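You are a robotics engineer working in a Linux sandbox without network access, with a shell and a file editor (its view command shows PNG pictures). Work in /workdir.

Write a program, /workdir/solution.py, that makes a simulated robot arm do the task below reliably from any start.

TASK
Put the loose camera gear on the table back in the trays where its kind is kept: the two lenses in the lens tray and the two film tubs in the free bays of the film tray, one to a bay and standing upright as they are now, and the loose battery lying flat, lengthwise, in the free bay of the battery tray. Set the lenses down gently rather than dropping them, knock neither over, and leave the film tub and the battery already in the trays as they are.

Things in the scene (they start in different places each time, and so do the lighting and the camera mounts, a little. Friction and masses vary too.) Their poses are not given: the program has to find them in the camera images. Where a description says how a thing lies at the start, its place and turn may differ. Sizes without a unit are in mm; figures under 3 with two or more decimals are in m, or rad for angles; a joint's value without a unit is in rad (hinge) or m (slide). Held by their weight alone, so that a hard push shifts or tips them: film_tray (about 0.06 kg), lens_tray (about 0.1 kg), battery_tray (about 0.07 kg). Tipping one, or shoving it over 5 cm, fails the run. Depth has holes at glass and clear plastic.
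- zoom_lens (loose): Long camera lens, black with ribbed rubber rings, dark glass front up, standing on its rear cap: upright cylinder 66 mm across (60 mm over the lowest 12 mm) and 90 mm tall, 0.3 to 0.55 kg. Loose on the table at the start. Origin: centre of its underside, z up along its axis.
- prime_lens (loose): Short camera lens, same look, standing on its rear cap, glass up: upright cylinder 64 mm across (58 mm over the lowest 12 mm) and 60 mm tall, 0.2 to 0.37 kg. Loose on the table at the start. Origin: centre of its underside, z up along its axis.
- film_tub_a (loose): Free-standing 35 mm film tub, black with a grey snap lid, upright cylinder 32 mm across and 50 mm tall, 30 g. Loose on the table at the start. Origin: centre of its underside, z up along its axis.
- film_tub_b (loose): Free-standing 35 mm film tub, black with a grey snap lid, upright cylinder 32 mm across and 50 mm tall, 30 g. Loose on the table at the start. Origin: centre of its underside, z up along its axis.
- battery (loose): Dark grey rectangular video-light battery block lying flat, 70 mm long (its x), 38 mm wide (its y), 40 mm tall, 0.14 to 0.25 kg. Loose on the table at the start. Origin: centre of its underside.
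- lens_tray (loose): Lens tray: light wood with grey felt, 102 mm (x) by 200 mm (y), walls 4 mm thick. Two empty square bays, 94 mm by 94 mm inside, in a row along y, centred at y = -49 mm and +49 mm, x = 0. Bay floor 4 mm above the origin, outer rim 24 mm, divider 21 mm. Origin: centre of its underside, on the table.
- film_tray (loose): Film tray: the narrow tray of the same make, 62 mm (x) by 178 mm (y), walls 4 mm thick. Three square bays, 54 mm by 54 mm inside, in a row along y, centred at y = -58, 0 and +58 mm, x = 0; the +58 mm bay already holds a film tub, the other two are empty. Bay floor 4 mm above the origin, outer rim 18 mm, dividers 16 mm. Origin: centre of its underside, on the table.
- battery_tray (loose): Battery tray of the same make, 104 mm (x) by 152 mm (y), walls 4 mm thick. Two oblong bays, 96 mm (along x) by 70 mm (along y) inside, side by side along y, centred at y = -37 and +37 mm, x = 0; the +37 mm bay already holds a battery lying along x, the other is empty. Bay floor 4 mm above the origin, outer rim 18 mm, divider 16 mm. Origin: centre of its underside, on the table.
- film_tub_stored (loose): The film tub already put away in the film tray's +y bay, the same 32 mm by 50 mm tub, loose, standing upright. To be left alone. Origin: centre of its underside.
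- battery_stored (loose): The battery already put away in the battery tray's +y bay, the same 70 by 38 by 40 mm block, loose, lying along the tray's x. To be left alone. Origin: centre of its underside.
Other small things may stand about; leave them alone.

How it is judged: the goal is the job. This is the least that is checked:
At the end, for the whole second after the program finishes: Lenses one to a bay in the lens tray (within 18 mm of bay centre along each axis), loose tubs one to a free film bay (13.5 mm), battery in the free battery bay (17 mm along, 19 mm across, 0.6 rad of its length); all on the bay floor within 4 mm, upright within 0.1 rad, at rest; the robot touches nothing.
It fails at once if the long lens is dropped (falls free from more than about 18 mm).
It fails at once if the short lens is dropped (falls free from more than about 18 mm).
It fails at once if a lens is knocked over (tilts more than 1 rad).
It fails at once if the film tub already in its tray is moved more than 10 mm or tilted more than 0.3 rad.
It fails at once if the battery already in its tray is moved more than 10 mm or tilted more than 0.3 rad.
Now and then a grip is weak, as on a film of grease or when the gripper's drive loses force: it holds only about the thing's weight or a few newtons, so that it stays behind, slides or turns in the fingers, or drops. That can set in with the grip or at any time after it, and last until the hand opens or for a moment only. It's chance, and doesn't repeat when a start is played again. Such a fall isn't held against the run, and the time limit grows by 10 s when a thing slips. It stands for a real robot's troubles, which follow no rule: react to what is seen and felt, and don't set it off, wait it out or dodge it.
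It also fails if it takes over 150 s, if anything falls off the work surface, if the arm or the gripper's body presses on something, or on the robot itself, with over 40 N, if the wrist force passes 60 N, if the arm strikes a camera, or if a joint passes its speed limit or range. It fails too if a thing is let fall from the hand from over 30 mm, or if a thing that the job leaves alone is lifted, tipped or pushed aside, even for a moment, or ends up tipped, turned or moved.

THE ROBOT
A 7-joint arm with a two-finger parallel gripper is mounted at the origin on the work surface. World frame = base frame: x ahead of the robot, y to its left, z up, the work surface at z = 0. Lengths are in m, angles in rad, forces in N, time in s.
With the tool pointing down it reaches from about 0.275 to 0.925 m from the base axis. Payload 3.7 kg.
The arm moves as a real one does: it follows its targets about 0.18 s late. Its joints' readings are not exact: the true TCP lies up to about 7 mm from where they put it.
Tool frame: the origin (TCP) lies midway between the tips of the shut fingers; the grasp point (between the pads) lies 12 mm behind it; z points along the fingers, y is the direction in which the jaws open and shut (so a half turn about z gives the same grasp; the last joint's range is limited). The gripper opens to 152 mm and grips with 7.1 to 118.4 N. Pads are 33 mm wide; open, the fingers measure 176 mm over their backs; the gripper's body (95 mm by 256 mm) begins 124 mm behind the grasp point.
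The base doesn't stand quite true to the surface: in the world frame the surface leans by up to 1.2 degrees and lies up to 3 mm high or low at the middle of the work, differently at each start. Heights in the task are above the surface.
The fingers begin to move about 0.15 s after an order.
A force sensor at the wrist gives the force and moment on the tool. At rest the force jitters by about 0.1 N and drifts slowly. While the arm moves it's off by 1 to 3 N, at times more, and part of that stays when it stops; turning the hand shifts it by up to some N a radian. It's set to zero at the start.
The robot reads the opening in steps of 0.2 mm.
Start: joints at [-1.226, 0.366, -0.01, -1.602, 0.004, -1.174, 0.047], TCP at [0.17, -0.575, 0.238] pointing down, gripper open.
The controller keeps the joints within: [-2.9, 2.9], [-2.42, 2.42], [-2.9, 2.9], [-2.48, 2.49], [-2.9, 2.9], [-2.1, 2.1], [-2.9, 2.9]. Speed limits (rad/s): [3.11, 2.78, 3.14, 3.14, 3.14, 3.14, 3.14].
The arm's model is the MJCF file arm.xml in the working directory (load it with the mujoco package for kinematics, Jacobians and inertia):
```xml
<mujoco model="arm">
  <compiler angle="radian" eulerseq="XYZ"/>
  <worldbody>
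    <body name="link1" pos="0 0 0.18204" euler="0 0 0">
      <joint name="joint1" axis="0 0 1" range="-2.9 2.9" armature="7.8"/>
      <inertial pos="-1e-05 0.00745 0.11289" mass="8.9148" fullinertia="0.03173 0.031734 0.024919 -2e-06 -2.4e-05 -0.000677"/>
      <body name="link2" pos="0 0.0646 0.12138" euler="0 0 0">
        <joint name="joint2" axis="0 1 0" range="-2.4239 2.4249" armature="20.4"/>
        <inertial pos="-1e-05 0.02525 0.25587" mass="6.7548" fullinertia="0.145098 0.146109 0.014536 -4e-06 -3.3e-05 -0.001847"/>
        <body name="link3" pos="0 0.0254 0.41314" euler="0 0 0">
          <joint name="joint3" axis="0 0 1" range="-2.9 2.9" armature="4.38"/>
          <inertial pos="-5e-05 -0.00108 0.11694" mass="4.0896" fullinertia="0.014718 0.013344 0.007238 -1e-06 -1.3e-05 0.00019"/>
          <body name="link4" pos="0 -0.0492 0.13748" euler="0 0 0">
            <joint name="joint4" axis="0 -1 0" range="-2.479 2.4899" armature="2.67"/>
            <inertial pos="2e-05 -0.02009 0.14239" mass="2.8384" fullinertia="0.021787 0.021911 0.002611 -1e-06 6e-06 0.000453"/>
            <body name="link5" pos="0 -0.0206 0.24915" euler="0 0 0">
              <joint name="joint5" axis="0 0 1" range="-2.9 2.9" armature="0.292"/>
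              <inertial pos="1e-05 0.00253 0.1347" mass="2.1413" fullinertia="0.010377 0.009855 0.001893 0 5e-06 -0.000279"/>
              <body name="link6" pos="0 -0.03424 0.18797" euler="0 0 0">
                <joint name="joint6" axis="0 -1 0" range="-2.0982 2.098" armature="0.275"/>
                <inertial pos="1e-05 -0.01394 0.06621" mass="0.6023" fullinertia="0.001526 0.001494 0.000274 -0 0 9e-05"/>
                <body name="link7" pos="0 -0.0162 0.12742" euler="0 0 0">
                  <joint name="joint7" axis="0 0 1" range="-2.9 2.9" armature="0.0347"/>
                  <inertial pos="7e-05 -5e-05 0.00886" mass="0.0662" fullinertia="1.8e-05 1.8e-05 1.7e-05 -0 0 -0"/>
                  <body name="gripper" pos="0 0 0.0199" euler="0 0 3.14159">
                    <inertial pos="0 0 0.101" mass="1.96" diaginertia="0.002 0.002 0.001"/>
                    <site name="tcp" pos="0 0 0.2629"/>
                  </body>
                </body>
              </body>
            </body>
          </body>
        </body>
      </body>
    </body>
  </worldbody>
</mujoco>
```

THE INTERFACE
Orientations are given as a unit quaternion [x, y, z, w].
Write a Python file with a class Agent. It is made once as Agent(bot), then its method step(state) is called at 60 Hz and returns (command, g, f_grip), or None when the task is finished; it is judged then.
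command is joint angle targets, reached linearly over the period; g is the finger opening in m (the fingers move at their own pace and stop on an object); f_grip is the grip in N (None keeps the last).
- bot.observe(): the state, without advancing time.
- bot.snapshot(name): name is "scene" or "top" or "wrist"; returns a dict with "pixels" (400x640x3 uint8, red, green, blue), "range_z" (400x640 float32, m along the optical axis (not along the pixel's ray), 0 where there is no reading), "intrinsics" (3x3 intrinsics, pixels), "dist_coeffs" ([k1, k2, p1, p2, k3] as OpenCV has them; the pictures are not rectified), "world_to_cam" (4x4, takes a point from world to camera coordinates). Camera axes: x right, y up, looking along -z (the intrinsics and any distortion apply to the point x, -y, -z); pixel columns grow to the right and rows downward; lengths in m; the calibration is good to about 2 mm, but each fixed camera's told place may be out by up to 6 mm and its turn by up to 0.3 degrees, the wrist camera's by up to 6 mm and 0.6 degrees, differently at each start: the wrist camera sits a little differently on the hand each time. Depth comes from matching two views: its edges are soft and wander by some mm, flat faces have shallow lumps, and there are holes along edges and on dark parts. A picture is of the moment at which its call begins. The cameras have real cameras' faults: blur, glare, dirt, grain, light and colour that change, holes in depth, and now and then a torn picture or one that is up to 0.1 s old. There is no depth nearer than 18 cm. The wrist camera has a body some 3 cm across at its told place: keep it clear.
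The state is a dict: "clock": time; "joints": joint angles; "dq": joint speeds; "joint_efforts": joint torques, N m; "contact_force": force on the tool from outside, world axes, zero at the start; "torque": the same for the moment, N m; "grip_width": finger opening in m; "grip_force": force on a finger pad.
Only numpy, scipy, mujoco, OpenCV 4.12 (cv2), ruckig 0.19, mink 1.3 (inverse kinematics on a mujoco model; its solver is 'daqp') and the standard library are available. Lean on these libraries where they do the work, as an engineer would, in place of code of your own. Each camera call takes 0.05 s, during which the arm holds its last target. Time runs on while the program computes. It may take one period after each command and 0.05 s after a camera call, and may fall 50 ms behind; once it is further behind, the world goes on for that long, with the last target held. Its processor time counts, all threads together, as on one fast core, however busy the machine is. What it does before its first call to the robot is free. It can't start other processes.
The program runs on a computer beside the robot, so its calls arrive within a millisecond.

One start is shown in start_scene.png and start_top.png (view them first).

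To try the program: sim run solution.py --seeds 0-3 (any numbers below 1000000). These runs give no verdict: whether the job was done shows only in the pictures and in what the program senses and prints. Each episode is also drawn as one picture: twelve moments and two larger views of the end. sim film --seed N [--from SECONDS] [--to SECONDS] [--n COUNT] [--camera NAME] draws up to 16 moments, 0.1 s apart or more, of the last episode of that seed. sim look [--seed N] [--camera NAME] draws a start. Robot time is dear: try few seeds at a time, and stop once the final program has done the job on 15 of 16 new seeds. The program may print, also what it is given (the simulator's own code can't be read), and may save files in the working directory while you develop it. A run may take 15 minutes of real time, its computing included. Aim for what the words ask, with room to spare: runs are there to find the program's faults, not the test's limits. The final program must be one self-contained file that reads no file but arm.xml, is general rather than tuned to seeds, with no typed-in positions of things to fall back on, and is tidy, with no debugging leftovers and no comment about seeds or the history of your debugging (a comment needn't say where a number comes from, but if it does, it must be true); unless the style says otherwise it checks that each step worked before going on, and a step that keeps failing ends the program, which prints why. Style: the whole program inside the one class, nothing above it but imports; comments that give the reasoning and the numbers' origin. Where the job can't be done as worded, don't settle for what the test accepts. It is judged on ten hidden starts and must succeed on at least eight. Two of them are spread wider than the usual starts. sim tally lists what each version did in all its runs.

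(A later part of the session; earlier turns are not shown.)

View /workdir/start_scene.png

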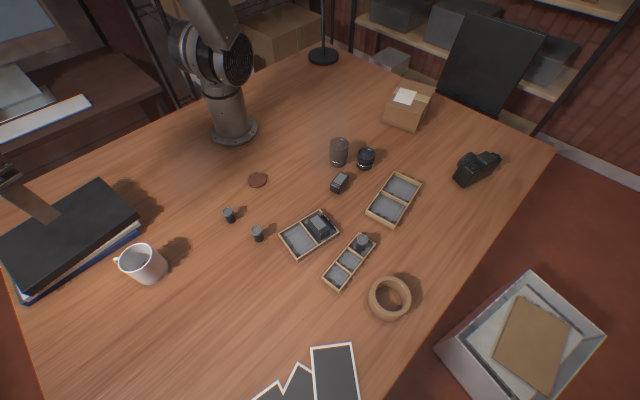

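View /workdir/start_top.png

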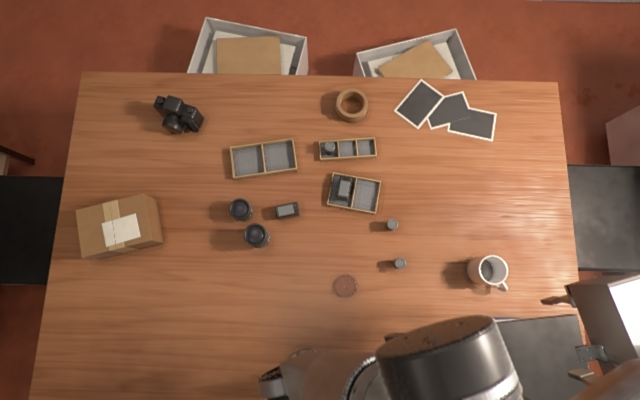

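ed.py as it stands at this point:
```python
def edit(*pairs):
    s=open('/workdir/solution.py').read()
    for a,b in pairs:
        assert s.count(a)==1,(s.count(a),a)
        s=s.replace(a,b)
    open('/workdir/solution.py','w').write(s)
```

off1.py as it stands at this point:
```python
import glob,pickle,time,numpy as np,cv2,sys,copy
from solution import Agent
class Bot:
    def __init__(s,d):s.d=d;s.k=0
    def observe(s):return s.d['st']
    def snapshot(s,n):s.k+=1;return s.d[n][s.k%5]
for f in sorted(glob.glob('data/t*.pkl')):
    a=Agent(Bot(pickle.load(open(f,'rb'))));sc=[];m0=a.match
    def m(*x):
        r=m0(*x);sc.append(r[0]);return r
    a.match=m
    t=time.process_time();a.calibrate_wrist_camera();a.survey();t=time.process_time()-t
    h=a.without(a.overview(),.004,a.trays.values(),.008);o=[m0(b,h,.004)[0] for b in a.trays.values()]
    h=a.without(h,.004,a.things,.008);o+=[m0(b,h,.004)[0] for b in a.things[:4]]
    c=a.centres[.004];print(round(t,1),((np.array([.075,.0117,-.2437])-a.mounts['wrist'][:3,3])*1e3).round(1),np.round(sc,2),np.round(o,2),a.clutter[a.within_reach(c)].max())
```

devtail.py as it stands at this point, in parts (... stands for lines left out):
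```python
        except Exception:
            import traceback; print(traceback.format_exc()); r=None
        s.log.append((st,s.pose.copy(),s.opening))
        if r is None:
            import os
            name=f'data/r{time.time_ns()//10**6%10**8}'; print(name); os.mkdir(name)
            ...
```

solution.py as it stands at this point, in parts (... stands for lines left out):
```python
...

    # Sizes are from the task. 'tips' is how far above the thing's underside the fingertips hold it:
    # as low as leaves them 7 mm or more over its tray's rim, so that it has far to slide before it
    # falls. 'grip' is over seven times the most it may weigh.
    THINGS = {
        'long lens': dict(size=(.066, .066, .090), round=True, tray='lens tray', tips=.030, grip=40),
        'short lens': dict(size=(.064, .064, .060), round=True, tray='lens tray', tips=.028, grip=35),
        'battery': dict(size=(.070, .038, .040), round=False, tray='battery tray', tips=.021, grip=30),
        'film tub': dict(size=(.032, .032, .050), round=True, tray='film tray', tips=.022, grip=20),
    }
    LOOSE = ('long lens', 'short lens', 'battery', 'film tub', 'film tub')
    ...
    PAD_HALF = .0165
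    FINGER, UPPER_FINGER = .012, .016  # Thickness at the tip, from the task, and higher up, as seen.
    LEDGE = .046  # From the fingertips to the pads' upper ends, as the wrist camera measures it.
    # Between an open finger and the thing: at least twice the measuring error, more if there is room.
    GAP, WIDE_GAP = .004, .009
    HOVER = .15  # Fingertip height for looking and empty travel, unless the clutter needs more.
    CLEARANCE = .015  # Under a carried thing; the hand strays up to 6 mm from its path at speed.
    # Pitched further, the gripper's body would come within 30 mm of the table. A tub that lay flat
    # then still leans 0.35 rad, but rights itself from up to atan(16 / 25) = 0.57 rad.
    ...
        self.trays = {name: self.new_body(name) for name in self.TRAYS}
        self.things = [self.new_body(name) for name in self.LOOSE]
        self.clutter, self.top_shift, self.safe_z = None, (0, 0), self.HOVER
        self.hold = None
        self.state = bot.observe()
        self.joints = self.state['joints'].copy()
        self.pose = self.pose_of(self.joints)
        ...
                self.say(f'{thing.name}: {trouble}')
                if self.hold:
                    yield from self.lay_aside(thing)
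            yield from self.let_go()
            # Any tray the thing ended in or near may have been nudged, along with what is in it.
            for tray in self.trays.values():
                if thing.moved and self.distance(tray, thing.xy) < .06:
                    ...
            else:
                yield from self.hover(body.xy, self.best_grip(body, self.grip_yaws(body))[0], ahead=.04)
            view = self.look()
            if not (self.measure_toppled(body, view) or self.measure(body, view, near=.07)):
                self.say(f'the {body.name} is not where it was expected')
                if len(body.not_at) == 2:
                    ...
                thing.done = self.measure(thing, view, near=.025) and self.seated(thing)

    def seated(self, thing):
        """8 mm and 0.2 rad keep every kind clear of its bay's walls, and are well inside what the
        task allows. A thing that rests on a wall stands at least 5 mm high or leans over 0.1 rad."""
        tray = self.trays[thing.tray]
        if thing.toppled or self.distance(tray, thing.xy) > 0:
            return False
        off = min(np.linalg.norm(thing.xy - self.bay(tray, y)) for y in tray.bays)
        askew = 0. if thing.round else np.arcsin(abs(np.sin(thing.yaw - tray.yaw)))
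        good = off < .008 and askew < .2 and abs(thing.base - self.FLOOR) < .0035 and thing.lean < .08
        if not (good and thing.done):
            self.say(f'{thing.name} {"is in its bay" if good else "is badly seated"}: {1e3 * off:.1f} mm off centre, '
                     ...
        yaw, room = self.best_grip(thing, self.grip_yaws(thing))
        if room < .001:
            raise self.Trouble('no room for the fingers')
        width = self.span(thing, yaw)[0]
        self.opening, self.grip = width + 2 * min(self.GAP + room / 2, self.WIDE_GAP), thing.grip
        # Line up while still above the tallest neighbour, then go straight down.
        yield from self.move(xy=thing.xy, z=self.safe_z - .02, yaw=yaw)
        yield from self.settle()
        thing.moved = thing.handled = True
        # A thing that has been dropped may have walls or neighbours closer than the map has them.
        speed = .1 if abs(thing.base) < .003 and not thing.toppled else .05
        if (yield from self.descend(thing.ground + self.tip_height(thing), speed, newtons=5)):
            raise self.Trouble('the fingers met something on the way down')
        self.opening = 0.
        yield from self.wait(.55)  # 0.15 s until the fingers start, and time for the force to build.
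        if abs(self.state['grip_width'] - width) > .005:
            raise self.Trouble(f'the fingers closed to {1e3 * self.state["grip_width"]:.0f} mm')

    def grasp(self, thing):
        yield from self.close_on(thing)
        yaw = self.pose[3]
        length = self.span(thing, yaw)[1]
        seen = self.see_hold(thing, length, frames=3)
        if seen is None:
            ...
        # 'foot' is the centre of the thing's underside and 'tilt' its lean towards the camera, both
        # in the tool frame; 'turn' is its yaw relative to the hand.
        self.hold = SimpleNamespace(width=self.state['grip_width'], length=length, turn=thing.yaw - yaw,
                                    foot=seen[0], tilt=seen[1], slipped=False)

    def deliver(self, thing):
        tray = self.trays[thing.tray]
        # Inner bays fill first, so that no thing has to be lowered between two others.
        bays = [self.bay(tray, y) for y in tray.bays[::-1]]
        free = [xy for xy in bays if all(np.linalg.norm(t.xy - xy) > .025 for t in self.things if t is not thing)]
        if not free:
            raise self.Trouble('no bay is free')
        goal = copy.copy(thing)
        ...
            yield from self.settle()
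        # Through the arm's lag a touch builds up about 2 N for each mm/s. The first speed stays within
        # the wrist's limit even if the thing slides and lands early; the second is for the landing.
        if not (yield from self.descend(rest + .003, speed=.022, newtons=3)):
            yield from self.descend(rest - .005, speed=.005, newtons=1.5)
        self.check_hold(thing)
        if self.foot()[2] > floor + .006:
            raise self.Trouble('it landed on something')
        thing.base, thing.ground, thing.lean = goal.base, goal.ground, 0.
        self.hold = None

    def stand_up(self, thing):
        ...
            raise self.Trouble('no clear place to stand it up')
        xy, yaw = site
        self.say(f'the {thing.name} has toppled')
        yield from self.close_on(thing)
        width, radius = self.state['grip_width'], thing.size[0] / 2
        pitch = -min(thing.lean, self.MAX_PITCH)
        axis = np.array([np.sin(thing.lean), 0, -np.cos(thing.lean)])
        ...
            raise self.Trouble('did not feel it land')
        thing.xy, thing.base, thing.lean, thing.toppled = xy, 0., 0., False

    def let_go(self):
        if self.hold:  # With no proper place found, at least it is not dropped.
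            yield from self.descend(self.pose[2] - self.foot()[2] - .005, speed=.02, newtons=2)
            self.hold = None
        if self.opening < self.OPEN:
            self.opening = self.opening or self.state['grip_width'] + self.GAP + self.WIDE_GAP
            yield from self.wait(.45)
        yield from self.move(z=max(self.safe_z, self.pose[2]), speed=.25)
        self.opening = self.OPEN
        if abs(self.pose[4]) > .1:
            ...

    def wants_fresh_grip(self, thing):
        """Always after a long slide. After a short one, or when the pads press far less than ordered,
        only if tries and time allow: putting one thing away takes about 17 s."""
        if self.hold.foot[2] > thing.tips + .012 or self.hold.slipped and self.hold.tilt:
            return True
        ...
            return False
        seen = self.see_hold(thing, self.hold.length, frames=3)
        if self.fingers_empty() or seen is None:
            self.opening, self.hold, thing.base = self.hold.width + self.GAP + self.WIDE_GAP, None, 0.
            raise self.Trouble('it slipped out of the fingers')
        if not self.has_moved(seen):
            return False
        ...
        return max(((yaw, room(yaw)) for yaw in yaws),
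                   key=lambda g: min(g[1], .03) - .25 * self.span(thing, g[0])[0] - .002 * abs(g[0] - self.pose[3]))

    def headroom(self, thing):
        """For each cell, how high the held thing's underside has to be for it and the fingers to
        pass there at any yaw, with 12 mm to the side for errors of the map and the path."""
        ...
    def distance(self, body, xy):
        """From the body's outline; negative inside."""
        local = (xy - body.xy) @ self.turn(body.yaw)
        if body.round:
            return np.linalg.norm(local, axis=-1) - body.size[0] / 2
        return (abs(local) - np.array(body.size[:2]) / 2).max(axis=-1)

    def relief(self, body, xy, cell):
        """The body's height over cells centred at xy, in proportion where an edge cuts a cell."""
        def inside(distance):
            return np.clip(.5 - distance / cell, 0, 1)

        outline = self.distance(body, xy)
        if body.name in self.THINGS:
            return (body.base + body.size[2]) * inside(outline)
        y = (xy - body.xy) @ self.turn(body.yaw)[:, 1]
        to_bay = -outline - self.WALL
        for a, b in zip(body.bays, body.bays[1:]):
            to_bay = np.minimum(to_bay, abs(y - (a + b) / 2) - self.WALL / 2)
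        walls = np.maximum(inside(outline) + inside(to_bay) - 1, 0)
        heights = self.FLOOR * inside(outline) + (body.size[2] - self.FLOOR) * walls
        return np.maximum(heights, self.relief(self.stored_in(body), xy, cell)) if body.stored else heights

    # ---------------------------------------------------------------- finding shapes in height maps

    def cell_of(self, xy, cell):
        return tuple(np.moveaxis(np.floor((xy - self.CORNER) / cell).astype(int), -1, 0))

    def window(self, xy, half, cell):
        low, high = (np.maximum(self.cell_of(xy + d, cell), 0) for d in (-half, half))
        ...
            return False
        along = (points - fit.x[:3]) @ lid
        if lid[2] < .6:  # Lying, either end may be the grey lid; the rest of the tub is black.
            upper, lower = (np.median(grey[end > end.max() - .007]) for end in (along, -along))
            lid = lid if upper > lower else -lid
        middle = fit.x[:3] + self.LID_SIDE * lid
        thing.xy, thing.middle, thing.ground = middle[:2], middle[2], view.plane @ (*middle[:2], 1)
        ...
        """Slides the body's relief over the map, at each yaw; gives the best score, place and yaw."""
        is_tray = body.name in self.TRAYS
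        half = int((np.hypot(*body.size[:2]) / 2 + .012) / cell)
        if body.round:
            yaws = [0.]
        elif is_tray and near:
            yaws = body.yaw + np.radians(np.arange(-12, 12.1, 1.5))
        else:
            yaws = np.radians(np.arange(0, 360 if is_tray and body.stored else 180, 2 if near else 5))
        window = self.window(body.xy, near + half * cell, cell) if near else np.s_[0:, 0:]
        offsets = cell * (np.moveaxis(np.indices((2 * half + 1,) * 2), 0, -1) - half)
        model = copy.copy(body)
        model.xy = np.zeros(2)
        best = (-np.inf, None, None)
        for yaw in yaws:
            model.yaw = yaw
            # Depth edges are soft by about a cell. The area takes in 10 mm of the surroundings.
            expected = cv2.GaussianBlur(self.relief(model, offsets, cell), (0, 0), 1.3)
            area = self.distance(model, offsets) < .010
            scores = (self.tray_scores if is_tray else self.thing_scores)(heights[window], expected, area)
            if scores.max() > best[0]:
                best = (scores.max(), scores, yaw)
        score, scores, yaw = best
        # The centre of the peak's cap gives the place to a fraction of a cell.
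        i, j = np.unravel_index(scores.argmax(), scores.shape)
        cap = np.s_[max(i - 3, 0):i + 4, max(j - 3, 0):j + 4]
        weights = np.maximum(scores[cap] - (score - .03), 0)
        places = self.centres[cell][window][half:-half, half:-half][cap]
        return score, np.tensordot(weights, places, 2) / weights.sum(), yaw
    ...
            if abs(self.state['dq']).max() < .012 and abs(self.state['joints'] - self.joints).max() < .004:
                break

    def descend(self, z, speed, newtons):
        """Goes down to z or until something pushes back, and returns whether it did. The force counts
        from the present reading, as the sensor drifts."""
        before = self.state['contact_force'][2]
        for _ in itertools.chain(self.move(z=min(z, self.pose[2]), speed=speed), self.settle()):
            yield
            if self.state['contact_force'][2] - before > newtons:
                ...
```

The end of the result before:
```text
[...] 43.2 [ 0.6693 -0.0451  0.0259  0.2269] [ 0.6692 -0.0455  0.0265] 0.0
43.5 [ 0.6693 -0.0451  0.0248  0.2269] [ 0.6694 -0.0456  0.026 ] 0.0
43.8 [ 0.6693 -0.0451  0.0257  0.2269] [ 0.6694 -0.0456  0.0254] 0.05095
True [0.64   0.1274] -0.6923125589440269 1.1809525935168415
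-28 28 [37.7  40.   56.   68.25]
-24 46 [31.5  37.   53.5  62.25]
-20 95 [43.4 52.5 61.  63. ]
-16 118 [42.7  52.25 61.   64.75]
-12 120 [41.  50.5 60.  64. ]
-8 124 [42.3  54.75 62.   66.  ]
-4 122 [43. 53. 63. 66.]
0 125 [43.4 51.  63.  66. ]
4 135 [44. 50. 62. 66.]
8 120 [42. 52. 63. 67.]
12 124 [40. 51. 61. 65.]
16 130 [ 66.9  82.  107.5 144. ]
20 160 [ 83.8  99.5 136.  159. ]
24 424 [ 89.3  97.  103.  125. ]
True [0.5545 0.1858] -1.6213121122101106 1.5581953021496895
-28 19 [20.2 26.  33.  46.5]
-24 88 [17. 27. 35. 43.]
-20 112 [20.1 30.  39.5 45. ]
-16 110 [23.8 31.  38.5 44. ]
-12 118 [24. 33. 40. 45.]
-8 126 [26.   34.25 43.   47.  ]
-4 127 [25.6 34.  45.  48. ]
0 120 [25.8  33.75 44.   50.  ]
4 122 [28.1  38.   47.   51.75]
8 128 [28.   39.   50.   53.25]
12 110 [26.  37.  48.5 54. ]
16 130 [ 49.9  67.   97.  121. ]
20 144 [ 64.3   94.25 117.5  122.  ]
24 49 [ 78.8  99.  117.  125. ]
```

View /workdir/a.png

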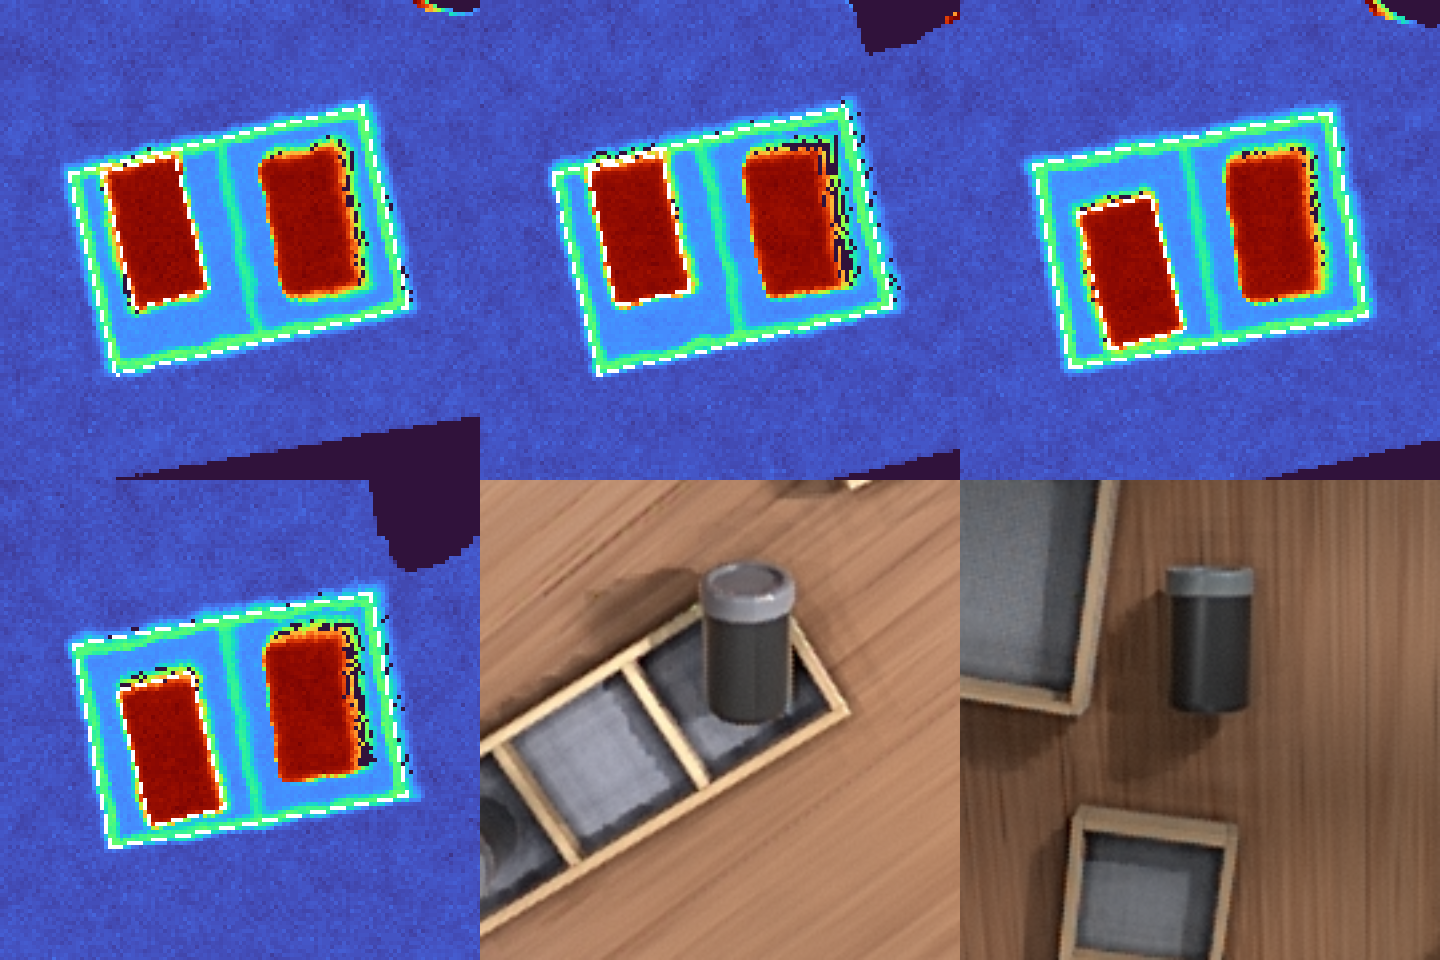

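```bash
cd /workdir; python - <<'E'
from ed import edit
s=open('solution.py').read()
def between(a,b): i=s.index(a);return s[i:s.index(b,i)]
edit(
(between("    # Between an open finger","    HOVER"),"""    # Between an open finger and the thing: at least twice the measuring error, and where there is
    # room twice the 8 mm that joint friction makes the hand stray when it starts upwards.
    GAP, WIDE_GAP = .004, .016
"""),
("Under a carried thing; the hand strays up to 6 mm from its path at speed.","Under a carried thing; the hand was seen to sag by up to 6 mm."),
("tray='lens tray', tips=.030, grip=40)","tray='lens tray', tips=.030, grip=40, play=.018)"),
("tips=.028, grip=35)","tips=.028, grip=35, play=.018)"),("tips=.021, grip=30)","tips=.021, grip=30, play=.017)"),("tips=.022, grip=20)","tips=.022, grip=20, play=.0135)"),
("the most it may weigh.","the most it may weigh. 'play' is how far off a bay's\n    # centre the task lets it stand."),
(between('        """8 mm and 0.2 rad',"        tray = self.trays[thing.tray]\n        if thing.toppled"),'''        """Flat on the floor of a bay; on a wall it would stand at least 5 mm high or lean over 0.1 rad.
        One that slipped and came to rest off centre is left so: lifting it could drag the tray."""
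'''),
("off = min(np.linalg.norm(thing.xy - self.bay(tray, y)) for y in tray.bays)","off = min(abs((thing.xy - self.bay(tray, y)) @ self.turn(tray.yaw)).max() for y in tray.bays)"),
("good = off < .008 and askew < .2 and","good = off < thing.play - .001 and askew < .5 and"),
(between("        width = self.span(thing, yaw)[0]\n","        self.opening = 0.\n"),'''        width = self.span(thing, yaw)[0]
        self.opening, self.grip = width + 2 * self.gap(room), thing.grip
        # Line up while still above the tallest neighbour, then go straight down.
        yield from self.move(xy=thing.xy, z=self.safe_z - .02, yaw=yaw)
        yield from self.settle()
        # A thing that has been dropped may have walls or neighbours closer than the map has them.
        self.cramped = room < .012 or thing.toppled or not self.clear_below(thing)
        thing.moved = thing.handled = True
        if self.cramped:
            yield from self.move(z=thing.ground + max(thing.base + thing.size[2], .06) + .01, speed=.12)
        if (yield from self.descend(thing.ground + self.tip_height(thing), .04 if self.cramped else .12, newtons=5)):
            raise self.Trouble('the fingers met something on the way down')
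'''),
("yield from self.wait(.55)  # 0.15 s until the fingers start, and time for the force to build.","yield from self.wait(.5)  # 0.15 s until the fingers start, then they shut at about 0.2 m/s."),
("""                                    foot=seen[0], tilt=seen[1], slipped=False)
""","""                                    foot=seen[0], tilt=seen[1], slipped=False)
        yield from self.ease_off()

    def ease_off(self):
        \"\"\"Where it is cramped, rises slowly at first, which halves the hand's sideways stray.\"\"\"
        if self.cramped:
            yield from self.move(z=self.pose[2] + .012, speed=.02)
"""),
("        yield from self.close_on(thing)\n        width, radius","        yield from self.close_on(thing)\n        yield from self.ease_off()\n        width, radius"),
("yield from self.let_go()\n","yield from self.let_go(thing)\n"),
("def let_go(self):","def let_go(self, thing):"),
(between("        if self.opening < self.OPEN:","        yield from self.move(z=max(self.safe_z"),'''        if self.opening == 0:
            gap = self.gap(self.best_grip(thing, [self.pose[3]])[1])
            self.opening, self.cramped = self.span(thing, self.pose[3])[0] + 2 * gap, gap < .01
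            yield from self.wait(.35)
            yield from self.ease_off()
'''),
("            self.opening, self.hold, thing.base = self.hold.width + self.GAP + self.WIDE_GAP, None, 0.\n","            self.hold, thing.base = None, 0.\n"),
("        self.hold = None\n        self.state","        self.hold, self.cramped = None, False\n        self.state"),
("    def headroom(self",'''    def gap(self, room):
        return min(self.GAP + room / 2, self.WIDE_GAP)

    def headroom(self'''),
("self.descend(rest + .003, speed=.022, newtons=3)","self.descend(rest + .003, speed=.025, newtons=3, xy=xy)"),
("def descend(self, z, speed, newtons):","def descend(self, z, speed, newtons, xy=None):"),
("self.move(z=min(z, self.pose[2]), speed=speed)","self.move(xy=xy, z=min(z, self.pose[2]), speed=speed)"),
(between("            upper, lower = (np.median","            lid = lid if"),'''            on_it = abs(fit.fun) < .003
            # A low percentile ignores the streak of glare along the body.
            ends = [grey[on_it & (end > half - .008)] for end in (along, -along)]
            if min(map(len, ends)) < 20:
                return False
            upper, lower = (np.percentile(end, 30) for end in ends)
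'''),
("self.measure(body, view, near=.07)","self.measure(body, view, near=.05 if is_tray else .07)"),
(between("        if body.round:\n            yaws = [0.]","        # The centre of the peak"),'''        if body.round:
            yaws = [0.]
        elif is_tray and near:
            yaws = body.yaw + np.radians([-10, -5, 0, 5, 10])
        else:
            yaws = np.radians(np.arange(0, 360 if is_tray and body.stored else 180, 5 if is_tray else 12))
        window = self.window(body.xy, near + half * cell, cell) if near else np.s_[0:, 0:]
        offsets = cell * (np.moveaxis(np.indices((2 * half + 1,) * 2), 0, -1) - half)
        model = copy.copy(body)
        model.xy = np.zeros(2)

        def attempt(yaw):
            model.yaw = yaw
            # Depth edges are soft by about a cell. The area takes in 10 mm of the surroundings.
            expected = cv2.GaussianBlur(self.relief(model, offsets, cell), (0, 0), 1.3)
            area = self.distance(model, offsets) < .010
            scores = (self.tray_scores if is_tray else self.thing_scores)(heights[window], expected, area)
            return SimpleNamespace(score=scores.max(), scores=scores, yaw=yaw)

        best = max(map(attempt, yaws), key=lambda a: a.score)
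        if not body.round:  # Narrow the yaw down to an eighth of its step.
            for step in (yaws[1] - yaws[0]) / np.array([2, 4, 8]):
                best = max(best, attempt(best.yaw - step), attempt(best.yaw + step), key=lambda a: a.score)
        score, scores, yaw = best.score, best.scores, best.yaw
'''),
("putting one thing away takes about 17 s","putting one thing away takes up to 17 s"),
)
s=open('devtail.py').read().replace("        if r is None:","        if st['clock']>149: r=None\n        if r is None:");open('devtail.py','w').write(s)
E
sed -i 's/s.let_go()/s.let_go(None)/' inj.py; python off7.py | grep -E "True|False|^[34][0-9]\.[0-9]{3}"; python off1.py | cut -c1-120; cat solution.py | sed -n 15,330p
```

```text
32.425 [ 0.661  -0.0078] 0.2181661564992912 [ 0.6564 -0.0501] [0.6524 0.0283] [ 0.5869 -0.0248  0.1493  0.1742  0.0015 -0.0001]
35.675 [ 0.661  -0.0081] 0.2181661564992912 [ 0.6558 -0.0501] [0.6523 0.027 ] [ 0.618  -0.0596  0.1505  0.2442 -0.0011  0.0009]
46.2417 [ 0.655 -0.009] 0.17453292519943295 [ 0.6708 -0.0443] [0.6479 0.0277] [ 0.5976 -0.0243  0.1497  0.2262  0.0012 -0.0003]
49.5333 [ 0.655 -0.009] 0.17453292519943295 [ 0.6695 -0.0441] [0.6481 0.0264] [ 0.6319 -0.0543  0.1502  0.2442 -0.0006  0.001 ]
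True [0.64   0.1274] -0.6923125589440269 1.1809525935168415
True [0.5545 0.1858] -1.6213121122101106 1.5581953021496895
2.4 [-6.5  1.8  0.5] [0.71 0.76 0.77 0.95 0.96 0.95 0.88 0.87] [0.42 0.47 0.43 0.71 0.58 0.66 0.58] 0.105151154
2.5 [-4.7 -3.6 -1.5] [0.77 0.7  0.72 0.93 0.93 0.95 0.89 0.84] [0.47 0.51 0.48 0.69 0.51 0.72 0.56] 0.09474288
2.5 [-2.4  0.6 -2.7] [0.72 0.7  0.63 0.92 0.94 0.92 0.89 0.89] [0.38 0.4  0.36 0.72 0.59 0.71 0.6 ] 0.10895903
2.5 [-5.7  1.8 -1.7] [0.66 0.71 0.69 0.94 0.95 0.96 0.91 0.86] [0.42 0.52 0.41 0.69 0.53 0.71 0.55] 0.09942843
2.5 [2.6 1.6 1.5] [0.74 0.76 0.76 0.95 0.94 0.95 0.9  0.84] [0.47 0.56 0.48 0.72 0.51 0.75 0.53] 0.14274587
2.5 [-1.7  0.8  4.8] [0.78 0.66 0.73 0.9  0.93 0.91 0.94 0.84] [0.37 0.5  0.44 0.7  0.61 0.69 0.66] 0.09502236
2.4 [-3.   2.3 -4.2] [0.73 0.58 0.75 0.92 0.91 0.93 0.92 0.84] [0.42 0.47 0.41 0.72 0.59 0.71 0.59] 0.098403946
2.4 [-3.3 -0.8 -1.2] [0.76 0.73 0.7  0.94 0.93 0.94 0.87 0.86] [0.37 0.39 0.4  0.69 0.62 0.65 0.52] 0.1078276
2.4 [-3.8 -1.1 -2. ] [0.73 0.71 0.54 0.93 0.92 0.97 0.89 0.84] [0.41 0.47 0.49 0.7  0.55 0.72 0.58] 0.09509455
2.4 [-2.   3.1 -2. ] [0.68 0.78 0.67 0.91 0.94 0.93 0.94 0.93] [0.35 0.47 0.38 0.71 0.61 0.65 0.59] 0.10174434
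2.4 [-5.3 -3.6  2.8] [0.7  0.72 0.78 0.92 0.95 0.92 0.91 0.72] [0.35 0.43 0.33 0.71 0.44 0.72 0.58] 0.09395886
2.4 [-6.8  3.   1.3] [0.76 0.72 0.72 0.95 0.91 0.96 0.95 0.84] [0.41 0.38 0.36 0.71 0.53 0.68 0.55] 0.09515028
2.4 [-0.6 -0.2 -3.7] [0.69 0.73 0.68 0.94 0.92 0.95 0.86 0.86] [0.41 0.51 0.39 0.69 0.56 0.68 0.58] 0.09596915
2.4 [-1.4  3.8 -3.5] [0.72 0.77 0.71 0.94 0.94 0.94 0.93 0.76] [0.43 0.5  0.4  0.72 0.61 0.63 0.55] 0.09408157
2.5 [-4.4  1.6 -1.7] [0.73 0.69 0.69 0.94 0.93 0.94 0.96 0.93] [0.39 0.53 0.39 0.72 0.51 0.66 0.56] 0.10546064
2.4 [-2.2 -4.9 -4.2] [0.77 0.71 0.78 0.93 0.95 0.92 0.96 0.93] [0.37 0.46 0.42 0.71 0.58 0.74 0.55] 0.094520636
2.5 [-6.2 -0.5 -2.2] [0.73 0.72 0.75 0.94 0.93 0.93 0.92 0.85] [0.45 0.49 0.41 0.71 0.52 0.7  0.51] 0.09453072
2.4 [ 0.6 -0.3 -3.2] [0.74 0.64 0.81 0.93 0.95 0.95 0.84 0.82] [0.37 0.51 0.37 0.7  0.6  0.73 0.58] 0.0940751
2.5 [-5.4  1.4 -4.7] [0.69 0.68 0.73 0.95 0.93 0.94 0.84 0.78] [0.42 0.48 0.44 0.71 0.58 0.69 0.55] 0.09461869
2.5 [-3.  -2.6  0.3] [0.77 0.71 0.77 0.96 0.94 0.94 0.93 0.89] [0.42 0.5  0.46 0.72 0.57 0.69 0.57] 0.1018179
    """Puts two lenses, two film tubs and a battery away in their trays.

    Everything is found by its shape in depth, which unlike colour does not change with the light.
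    The top camera gives the rough layout. The wrist camera, calibrated against the fingers, then
    measures each tray and thing from just above it, where the arm's own position error is the same
    for looking as for gripping and so cancels. Things are carried low, to keep any fall short, and
    are watched between the fingers on the way.

    The job is a generator that yields once per control period. Places are in the table frame (the
    base frame, levelled to the surface). A hand pose is x, y, z, yaw, pitch, roll of the TCP, with
    all angles zero for a hand that points down with its camera on the +x side.
    """

    class Trouble(Exception):
        """A step did not work; the message says what was seen or felt."""

    # Sizes are from the task. 'tips' is how far above the thing's underside the fingertips hold it:
    # as low as leaves them 7 mm or more over its tray's rim, so that it has far to slide before it
    # falls. 'grip' is over seven times the most it may weigh. 'play' is how far off a bay's
    # centre the task lets it stand.
    THINGS = {
        'long lens': dict(size=(.066, .066, .090), round=True, tray='lens tray', tips=.030, grip=40, play=.018),
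        'short lens': dict(size=(.064, .064, .060), round=True, tray='lens tray', tips=.028, grip=35, play=.018),
        'battery': dict(size=(.070, .038, .040), round=False, tray='battery tray', tips=.021, grip=30, play=.017),
        'film tub': dict(size=(.032, .032, .050), round=True, tray='film tray', tips=.022, grip=20, play=.0135),
    }
    LOOSE = ('long lens', 'short lens', 'battery', 'film tub', 'film tub')
    # 'bays' are the bay centres along the tray's y; the last one holds what is already 'stored'.
    TRAYS = {
        'lens tray': dict(size=(.102, .200, .024), bays=(-.049, .049), stored=None),
        'battery tray': dict(size=(.104, .152, .018), bays=(-.037, .037), stored='battery'),
        'film tray': dict(size=(.062, .178, .018), bays=(-.058, 0., .058), stored='film tub'),
    }
    WALL = FLOOR = .004
    TALL = .028  # Higher than any rim, lower than the top of any thing.

    OPEN = .152
    PAD_HALF = .0165
    FINGER, UPPER_FINGER = .012, .016  # Thickness at the tip, from the task, and higher up, as seen.
    LEDGE = .046  # From the fingertips to the pads' upper ends, as the wrist camera measures it.
    # Between an open finger and the thing: at least twice the measuring error, and where there is
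    # room twice the 8 mm that joint friction makes the hand stray when it starts upwards.
    GAP, WIDE_GAP = .004, .016
    HOVER = .15  # Fingertip height for looking and empty travel, unless the clutter needs more.
    CLEARANCE = .015  # Under a carried thing; the hand was seen to sag by up to 6 mm.
    # Pitched further, the gripper's body would come within 30 mm of the table. A tub that lay flat
    # then still leans 0.35 rad, but rights itself from up to atan(16 / 25) = 0.57 rad.
    MAX_PITCH = 1.22
    LID_SIDE = .006  # A toppled tub is gripped this far off its middle, for that same clearance.
    REACH = (.275, .925)
    SPEED_LIMITS = (3.11, 2.78, 3.14, 3.14, 3.14, 3.14, 3.14)
    DT = 1 / 60
    TRIES = 5
    TIME_LIMIT = 150

    # Height maps cover all the arm reaches ahead of it, with cells a little larger than a pixel of
    # the top camera (3 mm) or of the hovering wrist camera (1 mm).
    CORNER, EXTENT = np.array([0., -.8]), np.array([1., 1.6])
    COARSE, FINE = .004, .002

    def __init__(self, bot):
        self.bot = bot
        model = mujoco.MjModel.from_xml_path('arm.xml')
        self.arm = mink.Configuration(model)
        self.tool_task = mink.FrameTask('tcp', 'site', position_cost=1., orientation_cost=.5)
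        # The spare degree of freedom is spent on keeping joint 3 at zero, and so the elbow up.
        self.elbow_task = mink.PostureTask(model, cost=[0, 0, .02, 0, 0, 0, 0])
        self.elbow_task.set_target(np.zeros(7))
        speeds = {model.joint(i).name: .75 * limit for i, limit in enumerate(self.SPEED_LIMITS)}
        self.limits = [mink.ConfigurationLimit(model, min_distance_from_limits=.05),
                       mink.VelocityLimit(model, speeds)]
        self.centres = {
            cell: self.CORNER + cell * (np.moveaxis(np.indices(np.round(self.EXTENT / cell).astype(int)), 0, -1) + .5)
            for cell in (self.COARSE, self.FINE)}
        self.rays, self.mounts = {}, {}
        self.table = np.eye(4)
        self.trays = {name: self.new_body(name) for name in self.TRAYS}
        self.things = [self.new_body(name) for name in self.LOOSE]
        self.clutter, self.top_shift, self.safe_z = None, (0, 0), self.HOVER
        self.hold, self.cramped = None, False
        self.state = bot.observe()
        self.joints = self.state['joints'].copy()
        self.pose = self.pose_of(self.joints)
        self.home = self.pose.copy()
        self.opening, self.grip = self.OPEN, None
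        self.job = self.run()

    def step(self, state):
        self.state = state
        try:
            next(self.job)
        except StopIteration:
            return None
        except self.Trouble as trouble:
            self.say(f'giving up: {trouble}')
            return None
        return self.joints, self.opening, self.grip

    def say(self, text):
        print(f'{self.state["clock"]:5.1f} s  {text}')

    # ---------------------------------------------------------------- the job

    def run(self):
        self.calibrate_wrist_camera()
        self.survey()
        yield from self.measure_trays()
        while waiting := [thing for thing in self.things if not thing.done]:
            thing = max(waiting, key=self.priority)
            if thing.tries == self.TRIES:
                raise self.Trouble(f'the {thing.name} is still not in its bay after {self.TRIES} tries')
            thing.tries += 1
            yield from self.sight(thing)
            if self.seated(thing):  # It fell into place, or a finger hid it at the last inspection.
                thing.done = True
                continue
            try:
                if thing.toppled:
                    yield from self.stand_up(thing)
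                else:
                    yield from self.grasp(thing)
                    yield from self.deliver(thing)
            except self.Trouble as trouble:
                self.say(f'{thing.name}: {trouble}')
                if self.hold:
                    yield from self.lay_aside(thing)
            yield from self.let_go(thing)
            # Any tray the thing ended in or near may have been nudged, along with what is in it.
            for tray in self.trays.values():
                if thing.moved and self.distance(tray, thing.xy) < .06:
                    yield from self.inspect(tray, self.pose[3])
        self.say('everything is put away')

    def priority(self, thing):
        """First whatever has been moved and not seen since, as the map is wrong until then. Next what
        can be gripped with room to spare, which frees its neighbours; and of those the shortest, so
        that little has to be carried past a tall thing in a tray."""
        if thing.moved:
            return 1.
        room = self.best_grip(thing, self.grip_yaws(thing))[1]
        if thing.toppled and not self.standing_site(thing):
            room = 0.
        return min(room, .015) - .01 * thing.size[2]

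    def survey(self):
        """Finds all roughly with the top camera. What is left over is clutter to keep away from."""
        heights = self.overview()
        for body in [*self.trays.values(), *self.things]:
            self.spot(body, heights)
        for tray in self.trays.values():
            if tray.stored:
                self.things.append(self.stored_in(tray))
        self.map_clutter(heights)

    def map_clutter(self, heights):
        # Under 7 mm is the surface's own lumps in depth; over 0.2 m is the arm.
        rest = np.nan_to_num(self.without(heights, self.COARSE, self.bodies(), .016))
        rest[(rest < .007) | (rest > .2)] = 0
        self.clutter = cv2.medianBlur(rest, 3)
        self.safe_z = max(self.HOVER, self.clutter[self.within_reach(self.centres[self.COARSE])].max() + .035)

    def measure_trays(self):
        """Measures the trays closely, and shifts the top camera's layout to agree with them."""
        shifts = []
        for tray in sorted(self.trays.values(), key=lambda t: t.xy[1]):
            yaw = self.nearest_yaw(tray.yaw, tray.xy)
            if not shifts:
                yield from self.hover(tray.xy, yaw, ahead=.065)
                self.level_table()
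            rough = tray.xy
            yield from self.inspect(tray, yaw)
            shifts.append(tray.xy - rough)
        shift = np.median(shifts, axis=0)
        for thing in self.things:
            if not thing.done:
                thing.xy = thing.xy + shift
        self.top_shift = np.round(shift / self.COARSE).astype(int)
        self.clutter = np.roll(self.clutter, self.top_shift, axis=(0, 1))

    def sight(self, body, yaw=None):
        """Measures a tray or thing from close above, and returns that view. If it is not there, the
        arm goes out of the way and the top camera looks for it elsewhere."""
        is_tray = body.name in self.TRAYS
        for _ in range(5):
            expected = body.xy
            if is_tray:
                yield from self.hover(body.xy, self.nearest_yaw(yaw, body.xy), ahead=.065)
            else:
                yield from self.hover(body.xy, self.best_grip(body, self.grip_yaws(body))[0], ahead=.04)
            view = self.look()
            if not (self.measure_toppled(body, view) or self.measure(body, view, near=.05 if is_tray else .07)):
                self.say(f'the {body.name} is not where it was expected')
                if len(body.not_at) == 2:
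                    break
                body.not_at.append(expected)
                yield from self.hover(self.home[:2], self.home[3], z=self.home[2])
                heights = self.overview()
                self.spot(body, heights)
                self.map_clutter(heights)
            elif np.linalg.norm(body.xy - expected) < .025:  # Further off, it was seen too obliquely.
                body.not_at, body.moved = [], False
                return view
        raise self.Trouble(f'cannot find the {body.name} in a pose it can be handled in')

    def inspect(self, tray, yaw):
        """Measures a tray and checks that what should be in it is well seated."""
        view = yield from self.sight(tray, yaw)
        for thing in self.things:
            if thing.stored:
                if thing.tray == tray.name:
                    thing.xy = self.bay(tray, tray.bays[-1])
                    self.measure(thing, view, near=.016)
            elif thing.tray == tray.name and self.distance(tray, thing.xy) < 0:
                thing.done = self.measure(thing, view, near=.025) and self.seated(thing)

    def seated(self, thing):
        """Flat on the floor of a bay; on a wall it would stand at least 5 mm high or lean over 0.1 rad.
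        One that slipped and came to rest off centre is left so: lifting it could drag the tray."""
        tray = self.trays[thing.tray]
        if thing.toppled or self.distance(tray, thing.xy) > 0:
            return False
        off = min(abs((thing.xy - self.bay(tray, y)) @ self.turn(tray.yaw)).max() for y in tray.bays)
        askew = 0. if thing.round else np.arcsin(abs(np.sin(thing.yaw - tray.yaw)))
        good = off < thing.play - .001 and askew < .5 and abs(thing.base - self.FLOOR) < .0035 and thing.lean < .08
        if not (good and thing.done):
            self.say(f'{thing.name} {"is in its bay" if good else "is badly seated"}: {1e3 * off:.1f} mm off centre, '
                     f'{1e3 * (thing.base - self.FLOOR):+.1f} mm off the floor, leaning {thing.lean:.2f} rad, '
                     f'turned {askew:.2f} rad')
        return good

    def close_on(self, thing):
        yaw, room = self.best_grip(thing, self.grip_yaws(thing))
        if room < .001:
            raise self.Trouble('no room for the fingers')
        width = self.span(thing, yaw)[0]
        self.opening, self.grip = width + 2 * self.gap(room), thing.grip
        # Line up while still above the tallest neighbour, then go straight down.
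        yield from self.move(xy=thing.xy, z=self.safe_z - .02, yaw=yaw)
        yield from self.settle()
        # A thing that has been dropped may have walls or neighbours closer than the map has them.
        self.cramped = room < .012 or thing.toppled or not self.clear_below(thing)
        thing.moved = thing.handled = True
        if self.cramped:
            yield from self.move(z=thing.ground + max(thing.base + thing.size[2], .06) + .01, speed=.12)
        if (yield from self.descend(thing.ground + self.tip_height(thing), .04 if self.cramped else .12, newtons=5)):
            raise self.Trouble('the fingers met something on the way down')
        self.opening = 0.
        yield from self.wait(.5)  # 0.15 s until the fingers start, then they shut at about 0.2 m/s.
        if abs(self.state['grip_width'] - width) > .005:
            raise self.Trouble(f'the fingers closed to {1e3 * self.state["grip_width"]:.0f} mm')

    def grasp(self, thing):
        yield from self.close_on(thing)
        yaw = self.pose[3]
        length = self.span(thing, yaw)[1]
        seen = self.see_hold(thing, length, frames=3)
        if seen is None:
            raise self.Trouble('not seen between the fingers')
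        # 'foot' is the centre of the thing's underside and 'tilt' its lean towards the camera, both
        # in the tool frame; 'turn' is its yaw relative to the hand.
        self.hold = SimpleNamespace(width=self.state['grip_width'], length=length, turn=thing.yaw - yaw,
                                    foot=seen[0], tilt=seen[1], slipped=False)
        yield from self.ease_off()

    def ease_off(self):
        """Where it is cramped, rises slowly at first, which halves the hand's sideways stray."""
        if self.cramped:
            yield from self.move(z=self.pose[2] + .012, speed=.02)

    def deliver(self, thing):
        tray = self.trays[thing.tray]
        # Inner bays fill first, so that no thing has to be lowered between two others.
        bays = [self.bay(tray, y) for y in tray.bays[::-1]]
        free = [xy for xy in bays if all(np.linalg.norm(t.xy - xy) > .025 for t in self.things if t is not thing)]
        if not free:
            raise self.Trouble('no bay is free')
        goal = copy.copy(thing)
        goal.xy = min(free, key=lambda xy: np.linalg.norm(xy - thing.xy) > .03)
        goal.yaw, goal.lean, goal.base, goal.ground = tray.yaw, 0., self.FLOOR, tray.ground
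        yaws = self.grip_yaws(goal) if thing.round else [self.nearest_yaw(tray.yaw - self.hold.turn, goal.xy)]
        yield from self.carry(thing, goal, self.best_grip(goal, yaws, ignore=thing)[0], regrip=True)
        yield from self.set_down(thing, goal)

    def lay_aside(self, thing):
        """Stands the held thing on the nearest free piece of table, so that it can be gripped anew."""
        try:
            goal = copy.copy(thing)
            goal.base, goal.ground = 0., self.look().plane @ (*thing.xy, 1)
            if not self.clear_below(thing):
                window = self.window(thing.xy, .2, self.COARSE)
                spots = self.centres[self.COARSE][window][self.headroom(thing)[window] == 0]
                spots = spots[self.within_reach(spots)]
                if not len(spots):
                    raise self.Trouble('no free place to put it down')
                goal.xy = spots[np.linalg.norm(spots - thing.xy, axis=1).argmin()]
                yield from self.carry(thing, goal, self.pose[3], regrip=False)
            yield from self.set_down(thing, goal)
        except self.Trouble as trouble:
            self.say(f'{thing.name}: {trouble}')

    def carry(self, thing, goal, yaw, regrip):
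        """Takes the held thing to above the goal. The hand stops whenever the thing moves in it.
        Over free table the carry then ends, for a fresh grip; over a tray or anything else there is
        nowhere to put it, so the hand rises by as much as it slid and goes on."""
        headroom = self.headroom(thing)
        # The surface's height is only known at the two ends, so take the higher.
        ground = max(thing.ground, goal.ground)
        for xy, height in self.route(headroom, thing.xy, goal.xy):
            # Slower over the trays, which a slipping thing could catch and shove before the hand stops.
            speed = .25 if np.linalg.norm(xy - thing.xy) > .2 else .15
            for _ in range(8):
                hang = self.hold.foot[2] + self.hold.length / 2 * abs(np.sin(self.hold.tilt))
                stopped = yield from self.move(z=ground + height + self.CLEARANCE + hang, pitch=0.,
                                               speed=.15, until=self.slipping(thing))
                if not stopped:
                    yield from self.settle()
```

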